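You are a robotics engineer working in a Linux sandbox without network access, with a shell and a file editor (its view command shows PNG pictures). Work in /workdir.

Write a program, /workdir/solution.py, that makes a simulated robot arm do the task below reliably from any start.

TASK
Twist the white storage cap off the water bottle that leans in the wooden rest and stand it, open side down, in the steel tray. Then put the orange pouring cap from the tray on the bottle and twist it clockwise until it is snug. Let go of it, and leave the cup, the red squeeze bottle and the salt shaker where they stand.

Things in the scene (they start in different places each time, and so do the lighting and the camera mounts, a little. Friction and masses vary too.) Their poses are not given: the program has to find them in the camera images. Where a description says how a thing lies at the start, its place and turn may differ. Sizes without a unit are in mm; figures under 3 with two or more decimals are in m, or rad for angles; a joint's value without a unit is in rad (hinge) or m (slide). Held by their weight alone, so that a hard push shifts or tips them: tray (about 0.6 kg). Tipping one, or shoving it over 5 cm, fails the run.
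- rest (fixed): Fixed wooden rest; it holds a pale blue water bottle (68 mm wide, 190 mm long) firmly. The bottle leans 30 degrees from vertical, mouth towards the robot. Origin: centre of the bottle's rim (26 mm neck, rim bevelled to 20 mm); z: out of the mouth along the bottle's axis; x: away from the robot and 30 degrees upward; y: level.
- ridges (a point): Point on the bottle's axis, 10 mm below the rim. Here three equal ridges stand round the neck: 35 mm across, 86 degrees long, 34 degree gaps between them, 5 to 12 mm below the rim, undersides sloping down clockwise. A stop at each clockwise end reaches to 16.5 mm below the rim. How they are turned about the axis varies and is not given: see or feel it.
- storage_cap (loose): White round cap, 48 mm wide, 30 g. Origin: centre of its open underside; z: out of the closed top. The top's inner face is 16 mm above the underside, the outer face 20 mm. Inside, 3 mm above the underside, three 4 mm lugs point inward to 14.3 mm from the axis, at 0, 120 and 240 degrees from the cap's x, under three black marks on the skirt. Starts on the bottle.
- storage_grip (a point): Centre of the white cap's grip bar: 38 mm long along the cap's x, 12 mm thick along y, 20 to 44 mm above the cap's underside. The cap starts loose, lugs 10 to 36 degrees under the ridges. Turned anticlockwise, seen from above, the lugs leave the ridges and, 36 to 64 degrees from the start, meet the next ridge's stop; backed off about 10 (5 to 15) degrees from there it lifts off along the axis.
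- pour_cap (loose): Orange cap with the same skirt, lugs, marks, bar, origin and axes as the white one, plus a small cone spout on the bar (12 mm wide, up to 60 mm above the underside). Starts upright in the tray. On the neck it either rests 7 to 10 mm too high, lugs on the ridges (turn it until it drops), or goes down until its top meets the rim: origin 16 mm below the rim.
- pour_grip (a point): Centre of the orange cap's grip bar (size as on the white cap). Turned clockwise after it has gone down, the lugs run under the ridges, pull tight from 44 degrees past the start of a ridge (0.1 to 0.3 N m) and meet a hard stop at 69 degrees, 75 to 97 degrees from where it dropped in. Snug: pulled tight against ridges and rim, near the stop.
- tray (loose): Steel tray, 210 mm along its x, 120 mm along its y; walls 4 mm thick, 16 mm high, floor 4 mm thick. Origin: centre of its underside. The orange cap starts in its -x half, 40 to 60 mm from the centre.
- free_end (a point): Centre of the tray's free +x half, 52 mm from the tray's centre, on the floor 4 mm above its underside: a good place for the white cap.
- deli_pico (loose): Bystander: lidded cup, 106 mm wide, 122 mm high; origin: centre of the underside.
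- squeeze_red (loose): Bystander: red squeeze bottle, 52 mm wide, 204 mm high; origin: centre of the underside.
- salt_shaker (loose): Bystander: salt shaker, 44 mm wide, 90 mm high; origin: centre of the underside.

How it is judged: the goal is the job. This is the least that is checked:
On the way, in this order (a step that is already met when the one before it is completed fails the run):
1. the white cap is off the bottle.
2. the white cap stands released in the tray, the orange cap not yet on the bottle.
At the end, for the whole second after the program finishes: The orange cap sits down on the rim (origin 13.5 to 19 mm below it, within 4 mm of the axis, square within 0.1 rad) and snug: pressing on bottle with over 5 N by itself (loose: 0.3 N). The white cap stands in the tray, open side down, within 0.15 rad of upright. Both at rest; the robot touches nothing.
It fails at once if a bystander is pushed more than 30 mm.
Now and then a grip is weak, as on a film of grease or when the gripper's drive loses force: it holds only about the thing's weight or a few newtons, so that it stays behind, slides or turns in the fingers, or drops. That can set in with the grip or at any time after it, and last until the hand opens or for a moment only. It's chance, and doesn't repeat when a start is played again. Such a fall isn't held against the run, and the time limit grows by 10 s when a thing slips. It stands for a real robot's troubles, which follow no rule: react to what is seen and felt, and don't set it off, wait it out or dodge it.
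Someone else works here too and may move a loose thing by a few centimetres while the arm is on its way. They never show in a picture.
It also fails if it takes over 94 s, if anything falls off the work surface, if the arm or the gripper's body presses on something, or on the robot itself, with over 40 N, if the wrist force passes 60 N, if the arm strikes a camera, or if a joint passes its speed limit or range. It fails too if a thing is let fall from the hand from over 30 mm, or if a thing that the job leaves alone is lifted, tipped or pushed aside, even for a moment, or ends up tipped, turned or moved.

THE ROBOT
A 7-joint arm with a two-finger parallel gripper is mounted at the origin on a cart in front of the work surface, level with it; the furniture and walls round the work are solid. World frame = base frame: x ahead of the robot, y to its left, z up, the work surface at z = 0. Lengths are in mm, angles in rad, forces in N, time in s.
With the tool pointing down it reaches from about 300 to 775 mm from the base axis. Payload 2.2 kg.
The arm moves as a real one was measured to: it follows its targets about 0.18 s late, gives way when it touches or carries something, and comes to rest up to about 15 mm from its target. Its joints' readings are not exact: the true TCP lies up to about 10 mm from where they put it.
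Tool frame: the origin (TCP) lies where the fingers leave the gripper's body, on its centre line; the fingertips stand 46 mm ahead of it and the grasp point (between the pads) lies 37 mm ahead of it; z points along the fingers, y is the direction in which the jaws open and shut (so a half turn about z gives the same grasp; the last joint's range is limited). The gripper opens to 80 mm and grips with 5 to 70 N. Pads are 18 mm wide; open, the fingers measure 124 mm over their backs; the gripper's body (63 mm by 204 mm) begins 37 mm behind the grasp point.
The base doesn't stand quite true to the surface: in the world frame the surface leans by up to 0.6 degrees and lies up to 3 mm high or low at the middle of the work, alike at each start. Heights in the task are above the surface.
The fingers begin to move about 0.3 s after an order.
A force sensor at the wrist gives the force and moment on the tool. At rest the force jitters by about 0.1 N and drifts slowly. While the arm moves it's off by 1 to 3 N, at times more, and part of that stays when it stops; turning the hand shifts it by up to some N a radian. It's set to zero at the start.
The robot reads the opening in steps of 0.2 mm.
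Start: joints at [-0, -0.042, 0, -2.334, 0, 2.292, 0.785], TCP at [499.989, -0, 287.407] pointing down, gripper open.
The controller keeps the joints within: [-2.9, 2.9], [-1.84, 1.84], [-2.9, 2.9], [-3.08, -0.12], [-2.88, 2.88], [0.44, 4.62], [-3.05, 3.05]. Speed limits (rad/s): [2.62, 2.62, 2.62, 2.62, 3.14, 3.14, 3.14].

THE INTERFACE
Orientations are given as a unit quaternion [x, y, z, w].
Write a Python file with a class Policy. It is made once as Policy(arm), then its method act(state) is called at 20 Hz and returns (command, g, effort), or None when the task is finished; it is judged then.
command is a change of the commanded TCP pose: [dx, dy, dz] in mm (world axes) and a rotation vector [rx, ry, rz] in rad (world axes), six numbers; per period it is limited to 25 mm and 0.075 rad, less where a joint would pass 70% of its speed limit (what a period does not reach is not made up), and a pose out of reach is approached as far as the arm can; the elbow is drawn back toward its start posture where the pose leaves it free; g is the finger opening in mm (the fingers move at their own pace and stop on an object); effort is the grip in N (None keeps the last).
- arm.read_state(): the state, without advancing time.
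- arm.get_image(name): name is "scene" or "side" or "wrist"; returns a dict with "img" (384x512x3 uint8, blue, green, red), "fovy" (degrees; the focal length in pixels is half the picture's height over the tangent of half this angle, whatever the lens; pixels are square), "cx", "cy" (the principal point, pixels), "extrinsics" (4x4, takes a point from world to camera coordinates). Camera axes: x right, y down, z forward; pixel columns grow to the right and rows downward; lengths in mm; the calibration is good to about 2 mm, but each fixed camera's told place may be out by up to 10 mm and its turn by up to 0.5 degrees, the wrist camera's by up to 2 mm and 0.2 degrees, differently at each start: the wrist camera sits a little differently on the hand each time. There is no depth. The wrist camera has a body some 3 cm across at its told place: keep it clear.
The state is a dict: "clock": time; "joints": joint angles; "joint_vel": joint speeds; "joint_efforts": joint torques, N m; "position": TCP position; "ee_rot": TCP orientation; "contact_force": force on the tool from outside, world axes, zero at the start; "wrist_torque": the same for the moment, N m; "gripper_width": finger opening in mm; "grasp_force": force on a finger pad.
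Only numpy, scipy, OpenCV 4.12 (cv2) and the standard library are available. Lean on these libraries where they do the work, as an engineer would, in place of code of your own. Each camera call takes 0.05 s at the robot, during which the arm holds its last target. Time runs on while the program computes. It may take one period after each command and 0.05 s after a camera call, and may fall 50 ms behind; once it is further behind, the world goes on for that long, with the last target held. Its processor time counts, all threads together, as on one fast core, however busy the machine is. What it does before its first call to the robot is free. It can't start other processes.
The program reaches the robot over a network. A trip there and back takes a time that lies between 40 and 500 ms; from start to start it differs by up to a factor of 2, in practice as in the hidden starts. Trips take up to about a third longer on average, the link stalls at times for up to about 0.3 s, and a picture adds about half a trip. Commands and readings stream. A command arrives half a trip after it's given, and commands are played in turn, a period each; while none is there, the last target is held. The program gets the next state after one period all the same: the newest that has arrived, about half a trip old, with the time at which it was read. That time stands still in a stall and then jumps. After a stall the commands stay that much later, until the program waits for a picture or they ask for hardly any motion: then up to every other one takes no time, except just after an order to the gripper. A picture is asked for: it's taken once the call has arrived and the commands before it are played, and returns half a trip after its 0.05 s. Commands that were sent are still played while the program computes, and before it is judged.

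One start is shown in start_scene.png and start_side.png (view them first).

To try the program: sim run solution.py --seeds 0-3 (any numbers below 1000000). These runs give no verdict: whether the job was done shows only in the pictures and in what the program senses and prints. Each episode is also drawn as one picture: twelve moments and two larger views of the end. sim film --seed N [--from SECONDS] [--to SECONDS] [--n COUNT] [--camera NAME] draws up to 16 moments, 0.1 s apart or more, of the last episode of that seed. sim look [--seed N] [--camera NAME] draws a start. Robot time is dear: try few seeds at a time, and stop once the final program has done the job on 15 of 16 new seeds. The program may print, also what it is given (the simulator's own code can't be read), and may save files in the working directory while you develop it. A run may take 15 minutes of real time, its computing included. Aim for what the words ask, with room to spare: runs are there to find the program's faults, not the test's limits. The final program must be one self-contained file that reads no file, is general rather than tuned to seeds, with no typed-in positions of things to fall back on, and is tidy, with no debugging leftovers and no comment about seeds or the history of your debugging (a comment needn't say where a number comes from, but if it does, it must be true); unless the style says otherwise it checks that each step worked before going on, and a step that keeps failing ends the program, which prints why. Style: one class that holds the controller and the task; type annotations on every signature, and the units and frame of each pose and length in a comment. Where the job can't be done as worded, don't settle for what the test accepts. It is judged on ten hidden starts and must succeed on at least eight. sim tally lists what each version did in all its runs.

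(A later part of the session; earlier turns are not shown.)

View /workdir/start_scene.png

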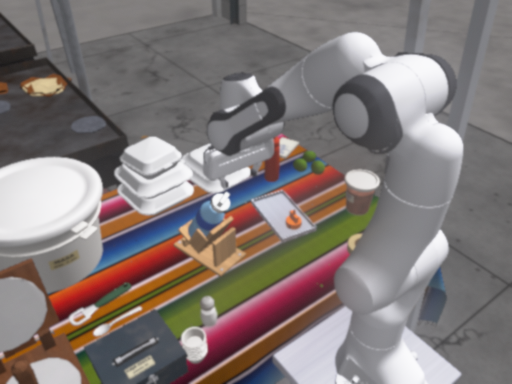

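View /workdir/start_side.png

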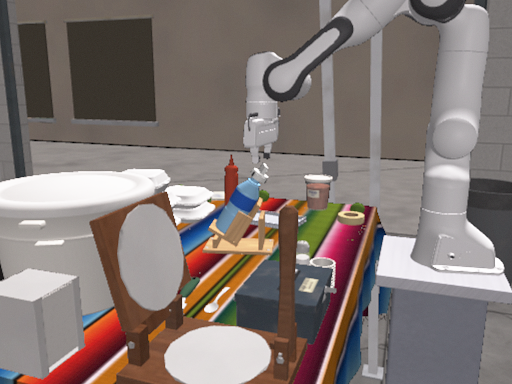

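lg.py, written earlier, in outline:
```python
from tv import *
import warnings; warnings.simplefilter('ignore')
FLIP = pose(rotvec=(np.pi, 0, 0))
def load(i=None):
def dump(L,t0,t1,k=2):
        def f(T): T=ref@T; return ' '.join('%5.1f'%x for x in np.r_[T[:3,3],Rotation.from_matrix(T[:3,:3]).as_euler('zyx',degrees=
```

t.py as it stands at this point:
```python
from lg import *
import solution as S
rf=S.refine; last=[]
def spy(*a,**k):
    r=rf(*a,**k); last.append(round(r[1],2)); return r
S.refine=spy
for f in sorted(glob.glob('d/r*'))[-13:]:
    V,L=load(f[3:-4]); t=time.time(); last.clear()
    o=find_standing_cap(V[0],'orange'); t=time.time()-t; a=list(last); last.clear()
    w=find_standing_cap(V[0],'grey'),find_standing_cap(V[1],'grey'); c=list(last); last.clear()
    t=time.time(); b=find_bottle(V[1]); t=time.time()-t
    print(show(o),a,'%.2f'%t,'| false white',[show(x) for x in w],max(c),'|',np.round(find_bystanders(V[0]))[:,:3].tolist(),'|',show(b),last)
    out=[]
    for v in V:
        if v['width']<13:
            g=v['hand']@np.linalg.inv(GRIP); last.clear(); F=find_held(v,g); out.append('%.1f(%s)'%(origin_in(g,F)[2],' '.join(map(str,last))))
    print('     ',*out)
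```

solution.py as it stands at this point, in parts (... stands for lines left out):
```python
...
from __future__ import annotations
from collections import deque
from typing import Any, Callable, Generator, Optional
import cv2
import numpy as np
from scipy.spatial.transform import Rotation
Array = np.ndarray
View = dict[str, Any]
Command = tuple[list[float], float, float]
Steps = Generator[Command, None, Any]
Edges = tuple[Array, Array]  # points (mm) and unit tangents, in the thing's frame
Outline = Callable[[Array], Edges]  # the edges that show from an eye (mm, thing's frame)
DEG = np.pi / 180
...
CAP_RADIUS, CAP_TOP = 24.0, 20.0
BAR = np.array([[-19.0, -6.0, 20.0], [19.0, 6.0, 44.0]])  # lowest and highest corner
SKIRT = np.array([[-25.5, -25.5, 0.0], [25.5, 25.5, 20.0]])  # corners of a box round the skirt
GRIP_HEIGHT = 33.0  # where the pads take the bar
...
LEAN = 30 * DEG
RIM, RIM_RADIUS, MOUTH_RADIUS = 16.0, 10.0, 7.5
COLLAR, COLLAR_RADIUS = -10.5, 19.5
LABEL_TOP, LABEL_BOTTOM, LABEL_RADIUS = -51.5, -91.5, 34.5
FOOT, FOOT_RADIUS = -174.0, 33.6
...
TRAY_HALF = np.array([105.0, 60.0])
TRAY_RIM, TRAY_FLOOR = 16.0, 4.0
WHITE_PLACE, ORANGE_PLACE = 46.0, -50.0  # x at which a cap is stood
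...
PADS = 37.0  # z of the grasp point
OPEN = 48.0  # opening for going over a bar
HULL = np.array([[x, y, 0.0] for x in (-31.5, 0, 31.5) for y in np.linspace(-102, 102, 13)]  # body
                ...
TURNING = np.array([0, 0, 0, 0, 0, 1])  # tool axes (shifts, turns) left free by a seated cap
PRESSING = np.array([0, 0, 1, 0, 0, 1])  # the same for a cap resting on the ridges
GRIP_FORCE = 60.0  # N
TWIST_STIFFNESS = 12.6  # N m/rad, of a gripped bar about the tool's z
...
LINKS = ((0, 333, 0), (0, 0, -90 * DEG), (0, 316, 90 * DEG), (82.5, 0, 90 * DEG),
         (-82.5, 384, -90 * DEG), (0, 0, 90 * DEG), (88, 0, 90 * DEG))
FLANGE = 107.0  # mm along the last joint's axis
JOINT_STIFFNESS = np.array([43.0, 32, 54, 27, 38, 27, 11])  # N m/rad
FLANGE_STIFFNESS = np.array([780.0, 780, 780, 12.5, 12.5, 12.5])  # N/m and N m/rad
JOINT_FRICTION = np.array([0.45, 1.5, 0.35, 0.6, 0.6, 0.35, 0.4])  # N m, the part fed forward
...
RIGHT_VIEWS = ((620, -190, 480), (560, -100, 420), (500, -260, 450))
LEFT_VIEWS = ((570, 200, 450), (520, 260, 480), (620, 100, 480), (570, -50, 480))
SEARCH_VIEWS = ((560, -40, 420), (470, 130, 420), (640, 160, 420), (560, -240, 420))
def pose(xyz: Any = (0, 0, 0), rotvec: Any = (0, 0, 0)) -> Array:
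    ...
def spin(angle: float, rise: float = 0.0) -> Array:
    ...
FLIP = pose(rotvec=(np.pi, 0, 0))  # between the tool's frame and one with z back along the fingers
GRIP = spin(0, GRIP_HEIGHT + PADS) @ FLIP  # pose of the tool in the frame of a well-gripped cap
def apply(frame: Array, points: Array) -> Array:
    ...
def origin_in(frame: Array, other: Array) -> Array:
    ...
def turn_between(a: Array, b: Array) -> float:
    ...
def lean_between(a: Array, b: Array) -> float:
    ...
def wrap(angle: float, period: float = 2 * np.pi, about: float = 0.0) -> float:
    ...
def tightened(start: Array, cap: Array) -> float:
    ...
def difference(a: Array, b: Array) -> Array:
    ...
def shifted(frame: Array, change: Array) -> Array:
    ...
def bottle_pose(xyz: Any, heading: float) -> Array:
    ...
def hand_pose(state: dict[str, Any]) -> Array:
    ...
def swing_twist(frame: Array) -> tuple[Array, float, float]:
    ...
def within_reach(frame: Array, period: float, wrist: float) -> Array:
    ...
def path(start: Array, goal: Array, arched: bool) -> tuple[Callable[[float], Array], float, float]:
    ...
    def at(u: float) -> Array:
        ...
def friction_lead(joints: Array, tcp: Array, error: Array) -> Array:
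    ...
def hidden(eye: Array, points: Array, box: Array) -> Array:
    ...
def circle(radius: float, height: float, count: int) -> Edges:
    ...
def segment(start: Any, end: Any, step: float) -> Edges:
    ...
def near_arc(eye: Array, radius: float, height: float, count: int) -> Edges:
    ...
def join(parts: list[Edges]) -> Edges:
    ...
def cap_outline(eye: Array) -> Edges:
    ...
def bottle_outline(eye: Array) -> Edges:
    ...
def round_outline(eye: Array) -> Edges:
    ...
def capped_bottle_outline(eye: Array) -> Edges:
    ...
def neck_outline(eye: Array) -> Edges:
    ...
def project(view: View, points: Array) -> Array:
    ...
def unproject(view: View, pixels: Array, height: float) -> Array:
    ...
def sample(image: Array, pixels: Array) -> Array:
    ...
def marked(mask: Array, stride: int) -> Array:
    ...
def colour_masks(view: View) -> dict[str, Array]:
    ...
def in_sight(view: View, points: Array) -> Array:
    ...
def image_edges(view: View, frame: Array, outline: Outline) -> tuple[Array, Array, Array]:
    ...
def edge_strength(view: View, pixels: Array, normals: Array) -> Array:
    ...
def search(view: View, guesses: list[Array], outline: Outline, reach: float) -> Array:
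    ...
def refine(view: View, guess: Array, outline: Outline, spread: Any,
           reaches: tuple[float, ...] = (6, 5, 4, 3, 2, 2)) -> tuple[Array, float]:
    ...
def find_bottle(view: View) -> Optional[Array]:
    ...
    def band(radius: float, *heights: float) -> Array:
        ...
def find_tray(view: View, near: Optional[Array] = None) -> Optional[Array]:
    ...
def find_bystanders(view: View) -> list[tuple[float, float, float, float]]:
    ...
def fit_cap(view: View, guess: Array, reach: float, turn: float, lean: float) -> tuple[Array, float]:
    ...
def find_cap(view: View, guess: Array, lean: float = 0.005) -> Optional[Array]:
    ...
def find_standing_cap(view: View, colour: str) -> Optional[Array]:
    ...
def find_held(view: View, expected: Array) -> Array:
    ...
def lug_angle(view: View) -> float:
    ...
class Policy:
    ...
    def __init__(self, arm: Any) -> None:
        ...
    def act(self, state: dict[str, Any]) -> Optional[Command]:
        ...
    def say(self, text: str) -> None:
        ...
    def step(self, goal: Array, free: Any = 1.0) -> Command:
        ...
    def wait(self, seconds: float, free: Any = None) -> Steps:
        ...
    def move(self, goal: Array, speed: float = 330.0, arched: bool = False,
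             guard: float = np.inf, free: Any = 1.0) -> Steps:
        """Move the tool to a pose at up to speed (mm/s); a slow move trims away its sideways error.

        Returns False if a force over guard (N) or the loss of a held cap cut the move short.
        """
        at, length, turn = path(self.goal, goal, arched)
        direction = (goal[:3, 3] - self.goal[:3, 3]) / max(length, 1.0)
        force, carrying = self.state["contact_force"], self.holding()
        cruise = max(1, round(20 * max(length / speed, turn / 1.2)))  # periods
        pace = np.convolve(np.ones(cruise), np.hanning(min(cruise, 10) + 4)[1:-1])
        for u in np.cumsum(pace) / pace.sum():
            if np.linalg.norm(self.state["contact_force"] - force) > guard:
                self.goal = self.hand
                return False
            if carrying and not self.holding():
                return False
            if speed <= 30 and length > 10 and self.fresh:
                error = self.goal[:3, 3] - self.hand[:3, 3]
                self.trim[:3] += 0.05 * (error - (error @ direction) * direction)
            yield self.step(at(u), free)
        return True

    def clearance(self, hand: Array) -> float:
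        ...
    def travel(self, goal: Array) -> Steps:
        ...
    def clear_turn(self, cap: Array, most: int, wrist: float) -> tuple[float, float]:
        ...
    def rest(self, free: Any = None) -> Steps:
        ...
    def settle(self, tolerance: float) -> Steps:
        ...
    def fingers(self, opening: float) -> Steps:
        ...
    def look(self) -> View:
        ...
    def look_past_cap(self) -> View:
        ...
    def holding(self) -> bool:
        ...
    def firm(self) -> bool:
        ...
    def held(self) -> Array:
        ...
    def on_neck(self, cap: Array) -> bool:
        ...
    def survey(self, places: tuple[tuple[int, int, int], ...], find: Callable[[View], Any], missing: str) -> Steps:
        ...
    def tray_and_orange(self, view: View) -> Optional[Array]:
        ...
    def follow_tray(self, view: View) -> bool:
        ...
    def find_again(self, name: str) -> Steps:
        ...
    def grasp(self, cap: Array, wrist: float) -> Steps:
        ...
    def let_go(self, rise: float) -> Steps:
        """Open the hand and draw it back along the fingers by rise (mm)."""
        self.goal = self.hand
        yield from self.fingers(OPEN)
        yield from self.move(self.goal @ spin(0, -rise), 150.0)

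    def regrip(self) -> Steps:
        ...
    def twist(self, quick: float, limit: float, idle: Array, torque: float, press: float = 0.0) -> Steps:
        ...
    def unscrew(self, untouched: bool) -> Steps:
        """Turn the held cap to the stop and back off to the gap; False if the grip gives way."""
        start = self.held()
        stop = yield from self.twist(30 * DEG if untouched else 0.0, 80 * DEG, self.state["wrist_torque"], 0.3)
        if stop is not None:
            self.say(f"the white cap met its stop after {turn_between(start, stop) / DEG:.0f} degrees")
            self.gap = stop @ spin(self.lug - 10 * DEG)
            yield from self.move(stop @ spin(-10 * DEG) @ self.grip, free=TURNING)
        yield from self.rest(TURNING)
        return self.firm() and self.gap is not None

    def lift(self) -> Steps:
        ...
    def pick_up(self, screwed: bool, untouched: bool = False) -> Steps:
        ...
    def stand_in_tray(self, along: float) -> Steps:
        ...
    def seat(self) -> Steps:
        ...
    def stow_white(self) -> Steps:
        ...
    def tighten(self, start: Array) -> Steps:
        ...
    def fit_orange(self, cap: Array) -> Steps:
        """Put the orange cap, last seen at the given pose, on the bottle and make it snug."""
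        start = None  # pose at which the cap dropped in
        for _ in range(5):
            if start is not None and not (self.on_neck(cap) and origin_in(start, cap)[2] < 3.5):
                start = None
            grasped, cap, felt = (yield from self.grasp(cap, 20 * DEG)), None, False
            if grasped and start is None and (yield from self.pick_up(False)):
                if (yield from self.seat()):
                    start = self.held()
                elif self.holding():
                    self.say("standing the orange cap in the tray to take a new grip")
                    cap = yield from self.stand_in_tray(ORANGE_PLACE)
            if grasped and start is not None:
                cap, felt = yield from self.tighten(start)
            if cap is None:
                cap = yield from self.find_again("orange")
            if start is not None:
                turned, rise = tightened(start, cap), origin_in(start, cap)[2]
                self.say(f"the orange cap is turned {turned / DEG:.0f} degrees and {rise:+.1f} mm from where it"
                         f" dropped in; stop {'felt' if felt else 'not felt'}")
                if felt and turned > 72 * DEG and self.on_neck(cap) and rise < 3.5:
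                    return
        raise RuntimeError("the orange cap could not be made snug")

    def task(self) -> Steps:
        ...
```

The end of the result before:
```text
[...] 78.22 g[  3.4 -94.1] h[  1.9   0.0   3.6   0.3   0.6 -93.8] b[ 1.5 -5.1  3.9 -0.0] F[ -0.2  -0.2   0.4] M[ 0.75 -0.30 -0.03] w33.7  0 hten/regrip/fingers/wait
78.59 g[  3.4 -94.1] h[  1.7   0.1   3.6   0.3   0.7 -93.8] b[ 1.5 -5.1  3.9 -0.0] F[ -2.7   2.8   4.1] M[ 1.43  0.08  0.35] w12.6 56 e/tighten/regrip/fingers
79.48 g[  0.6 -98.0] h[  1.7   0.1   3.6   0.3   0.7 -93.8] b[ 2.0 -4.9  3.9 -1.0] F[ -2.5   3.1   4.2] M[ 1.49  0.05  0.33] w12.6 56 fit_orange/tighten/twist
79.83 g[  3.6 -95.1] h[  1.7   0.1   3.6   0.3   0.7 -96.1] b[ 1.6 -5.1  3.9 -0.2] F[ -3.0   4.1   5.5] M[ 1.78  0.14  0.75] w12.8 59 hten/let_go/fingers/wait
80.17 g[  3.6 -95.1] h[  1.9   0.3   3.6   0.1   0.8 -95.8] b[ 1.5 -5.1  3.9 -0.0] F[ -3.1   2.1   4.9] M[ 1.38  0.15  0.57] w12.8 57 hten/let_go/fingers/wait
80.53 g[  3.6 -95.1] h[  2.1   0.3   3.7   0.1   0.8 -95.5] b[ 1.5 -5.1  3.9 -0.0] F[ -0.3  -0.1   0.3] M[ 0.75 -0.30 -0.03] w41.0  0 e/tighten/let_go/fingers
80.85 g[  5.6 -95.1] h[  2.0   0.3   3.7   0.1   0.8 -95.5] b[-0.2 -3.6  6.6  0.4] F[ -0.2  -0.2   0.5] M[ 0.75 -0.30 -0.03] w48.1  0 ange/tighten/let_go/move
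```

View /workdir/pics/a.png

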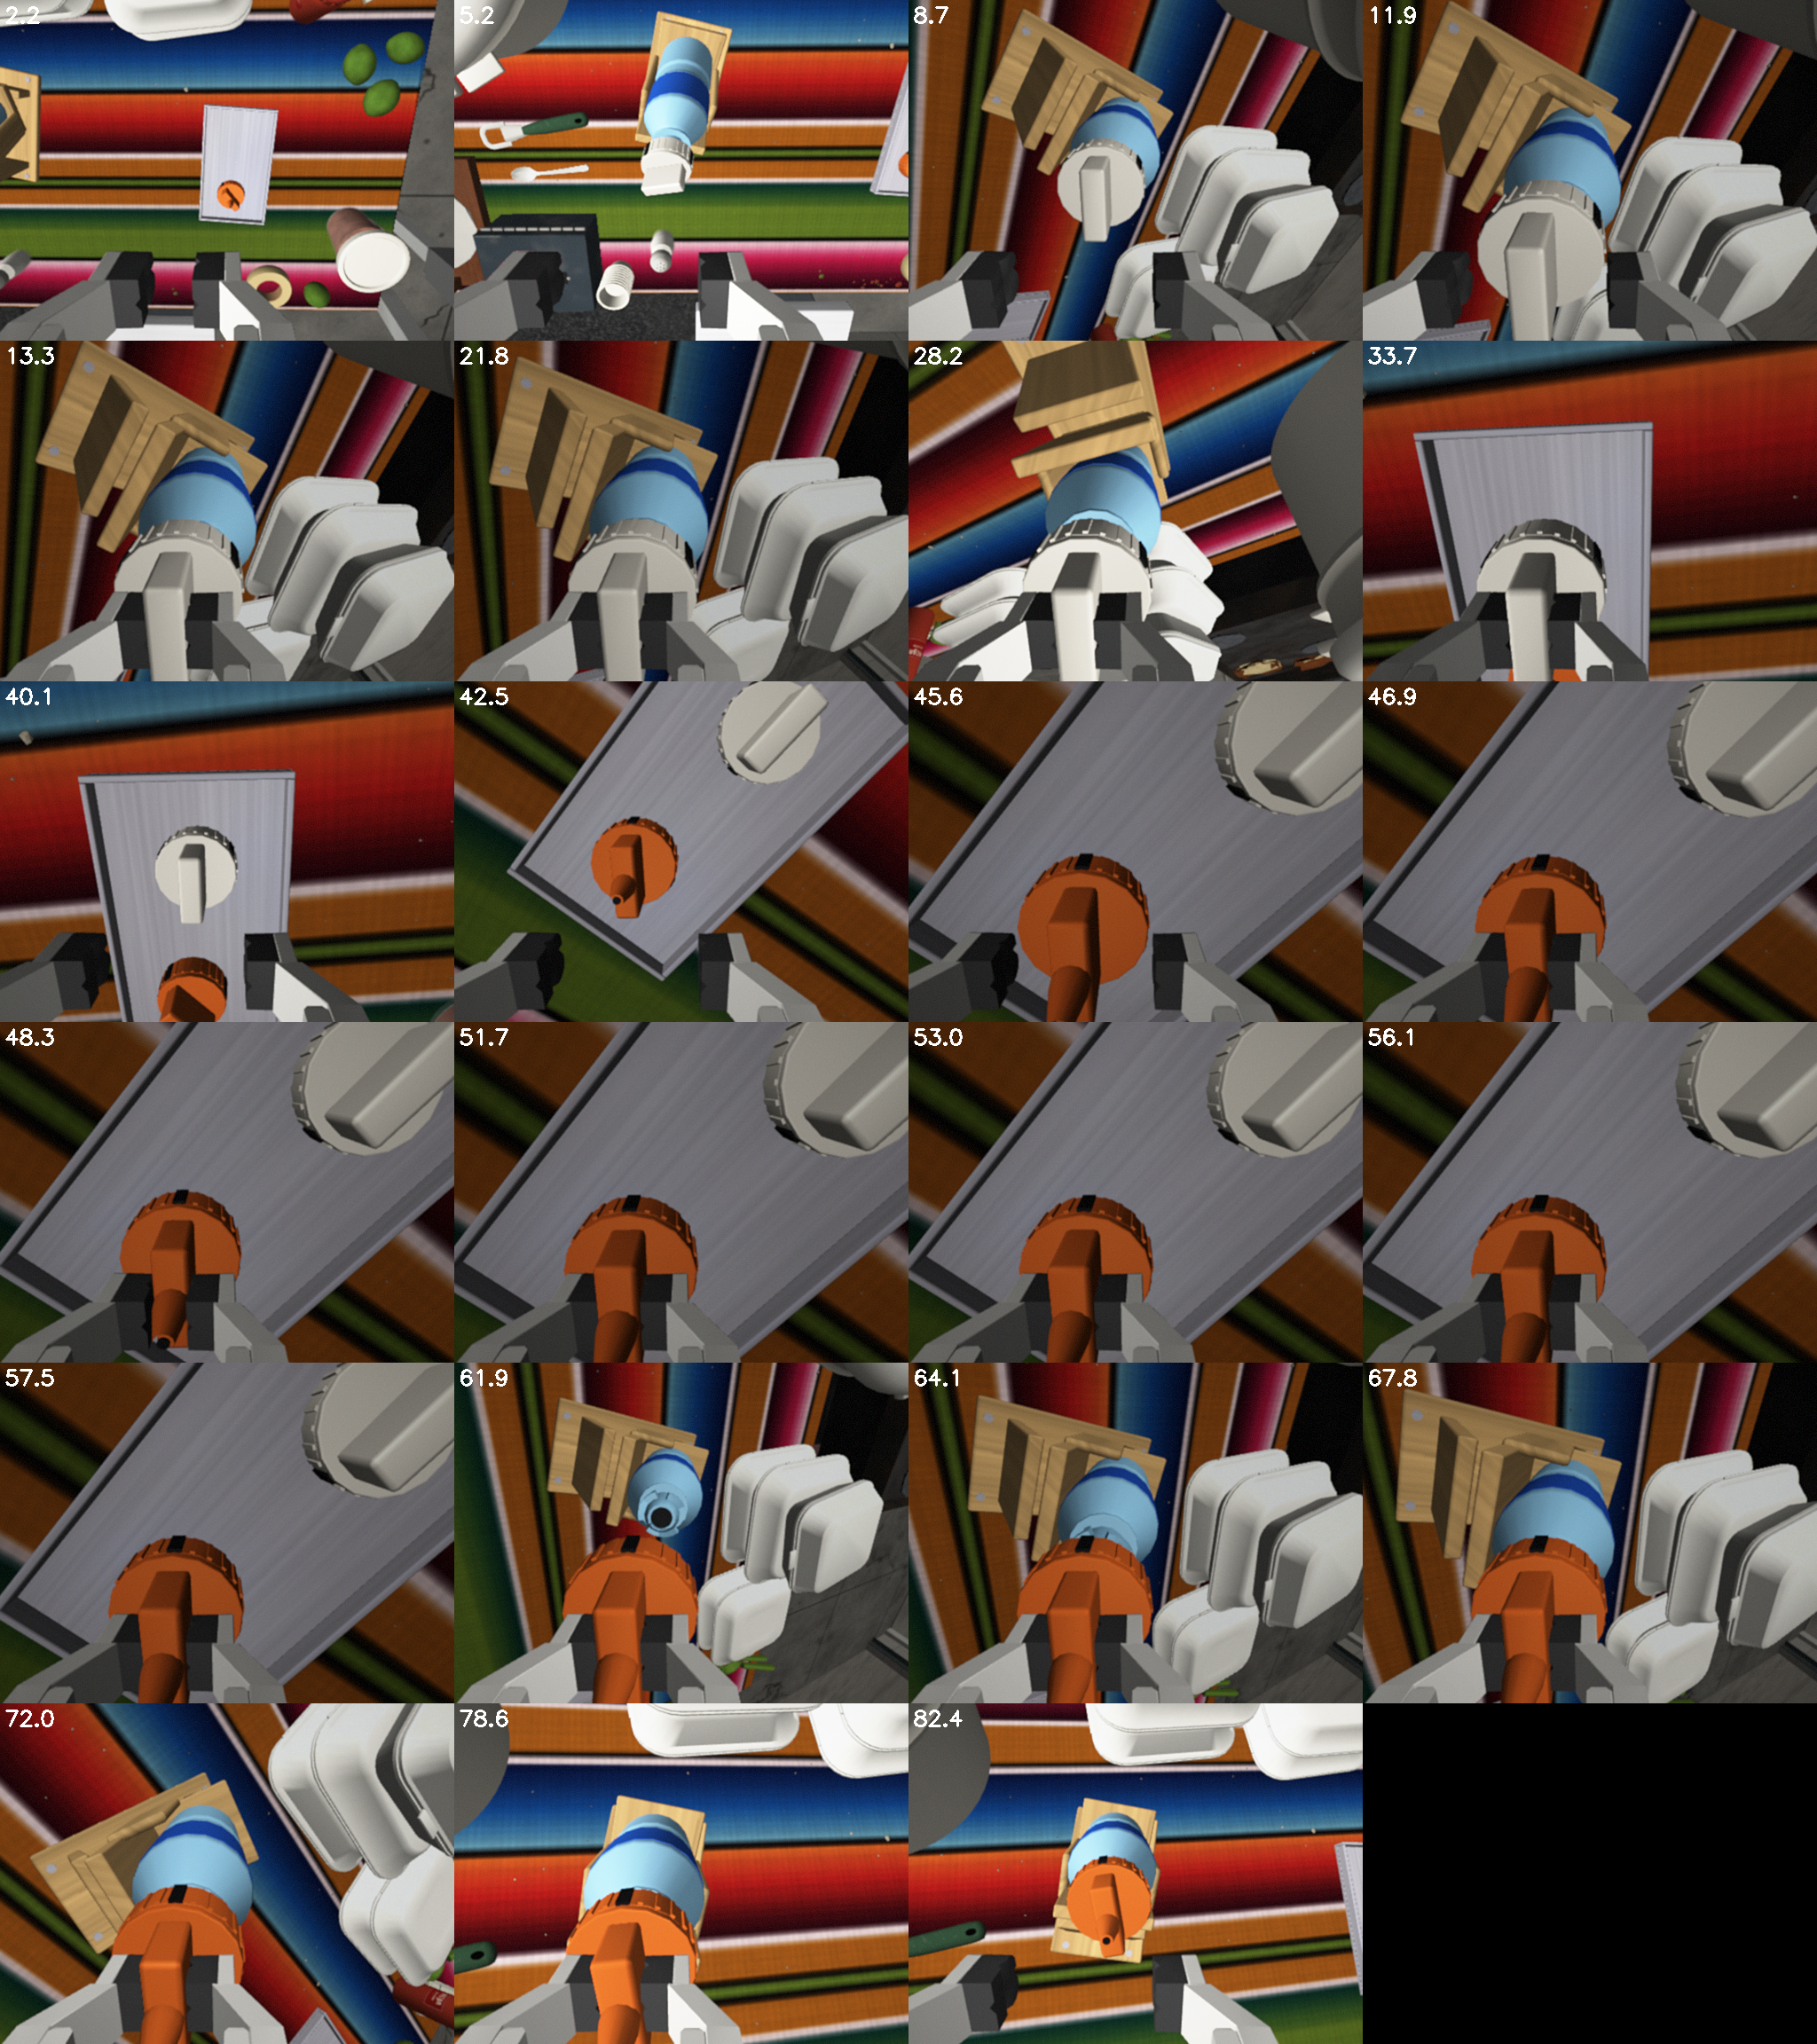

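```bash
cd /workdir; python3 - <<'E'
s=open('solution.py').read()
def rep(a,b):
    global s
    assert s.count(a)==1,(a,s.count(a)); s=s.replace(a,b)
rep('''        self.goal = self.hand
        yield from self.fingers(0.7 * OPEN)
        yield from self.fingers(0.0)
        if self.holding():
            self.look_past_cap()
''','''        self.goal, cap = self.hand, self.held()
        yield from self.fingers(OPEN)
        seen, share = fit_cap(self.look(), cap, 5.0, 12 * DEG, 0.03)
        yield from self.fingers(0.0)
        if share > 0.6:
            self.grip = np.linalg.inv(seen @ spin(turn_between(seen, cap))) @ self.hand
        if self.holding():
            self.look_past_cap()
''')
rep("0.0, 80 * DEG, self.state","0.0, 90 * DEG, self.state")
rep("origin_in(start, cap)[2] < 3.5","origin_in(start, cap)[2] < 4.5")
rep("rise < 3.5","rise < 4.5")
open('solution.py','w').write(s)
E
cat > t.py <<'E'
from lg import *
import itertools
O=[]
for f in sorted(glob.glob('d/r*'))[-10:]:
    V,L=load(f[3:-4]); out=[]
    for tag,g in itertools.groupby(L,key=lambda l:l[3]):
        g=list(g); F=np.array([l[0]['contact_force'] for l in g]); d=np.linalg.norm(F-F[0],axis=1)
        if tag.endswith('stand_in_tray/move') and len(g)>22 and abs(g[-1][1][2,3]-g[0][1][2,3])<35: out.append('place %.1f z%.0f'%(d[:-4].max(),g[-1][0]['position'][2]))
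        if tag.endswith('grasp/move') and 20<len(g)<36 and np.linalg.norm(g[-1][1][:3,3]-g[0][1][:3,3])<80: out.append('appr %.1f'%d.max())
    b=find_bystanders(V[0]); print(np.round(b)[:,:3].tolist(),out)
    I=V[0]['img'].copy()
    for x,y,r,t in b:
        for p in project(V[0],circle(r,t if r>30 else 0,24)[0]+[x,y,0]): cv2.circle(I,tuple(p.round().astype(int)),1,(0,255,0),-1)
    O.append(I)
tile(O,4)
E
python3 t.py; python3 -m pyflakes solution.py; awk 'length>120' solution.py
```

View /workdir/pics/a.png

```text
[[422.0, -437.0, 53.0], [723.0, -317.0, 26.0]] ['appr 1.3', 'place 2.6 z81', 'appr 1.5']
[[412.0, -434.0, 53.0], [683.0, -298.0, 26.0]] ['appr 1.7', 'place 1.6 z79', 'appr 1.1']
[[426.0, -404.0, 53.0], [765.0, -305.0, 26.0]] ['appr 1.2', 'place 1.6 z80', 'appr 1.3']
[[399.0, -403.0, 53.0], [731.0, -336.0, 26.0]] ['appr 1.0', 'place 1.6 z81', 'appr 1.6', 'appr 1.3']
[[382.0, -392.0, 53.0], [738.0, -344.0, 26.0]] ['appr 1.2', 'appr 1.3', 'place 1.7 z81', 'appr 1.2', 'appr 1.4']
[[392.0, -441.0, 53.0], [753.0, -306.0, 26.0]] ['appr 1.6']
[[421.0, -437.0, 53.0], [722.0, -316.0, 26.0]] ['appr 1.4', 'place 0.8 z80', 'appr 1.3', 'place 0.8 z79', 'appr 1.6', 'appr 1.2']
[[357.0, -443.0, 53.0], [730.0, -329.0, 26.0]] ['appr 1.5', 'place 0.8 z76', 'appr 1.7', 'place 0.8 z80', 'appr 1.6']
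[[397.0, -432.0, 53.0], [775.0, -325.0, 26.0]] ['appr 1.3', 'place 1.6 z81', 'appr 1.8']
[[392.0, -441.0, 53.0], [753.0, -306.0, 26.0]] ['appr 1.4', 'place 1.5 z78', 'appr 2.2']
        for stop in (pose((0, 0, height - self.goal[2, 3])) @ self.goal, pose((0, 0, height - goal[2, 3])) @ goal, goal):
```

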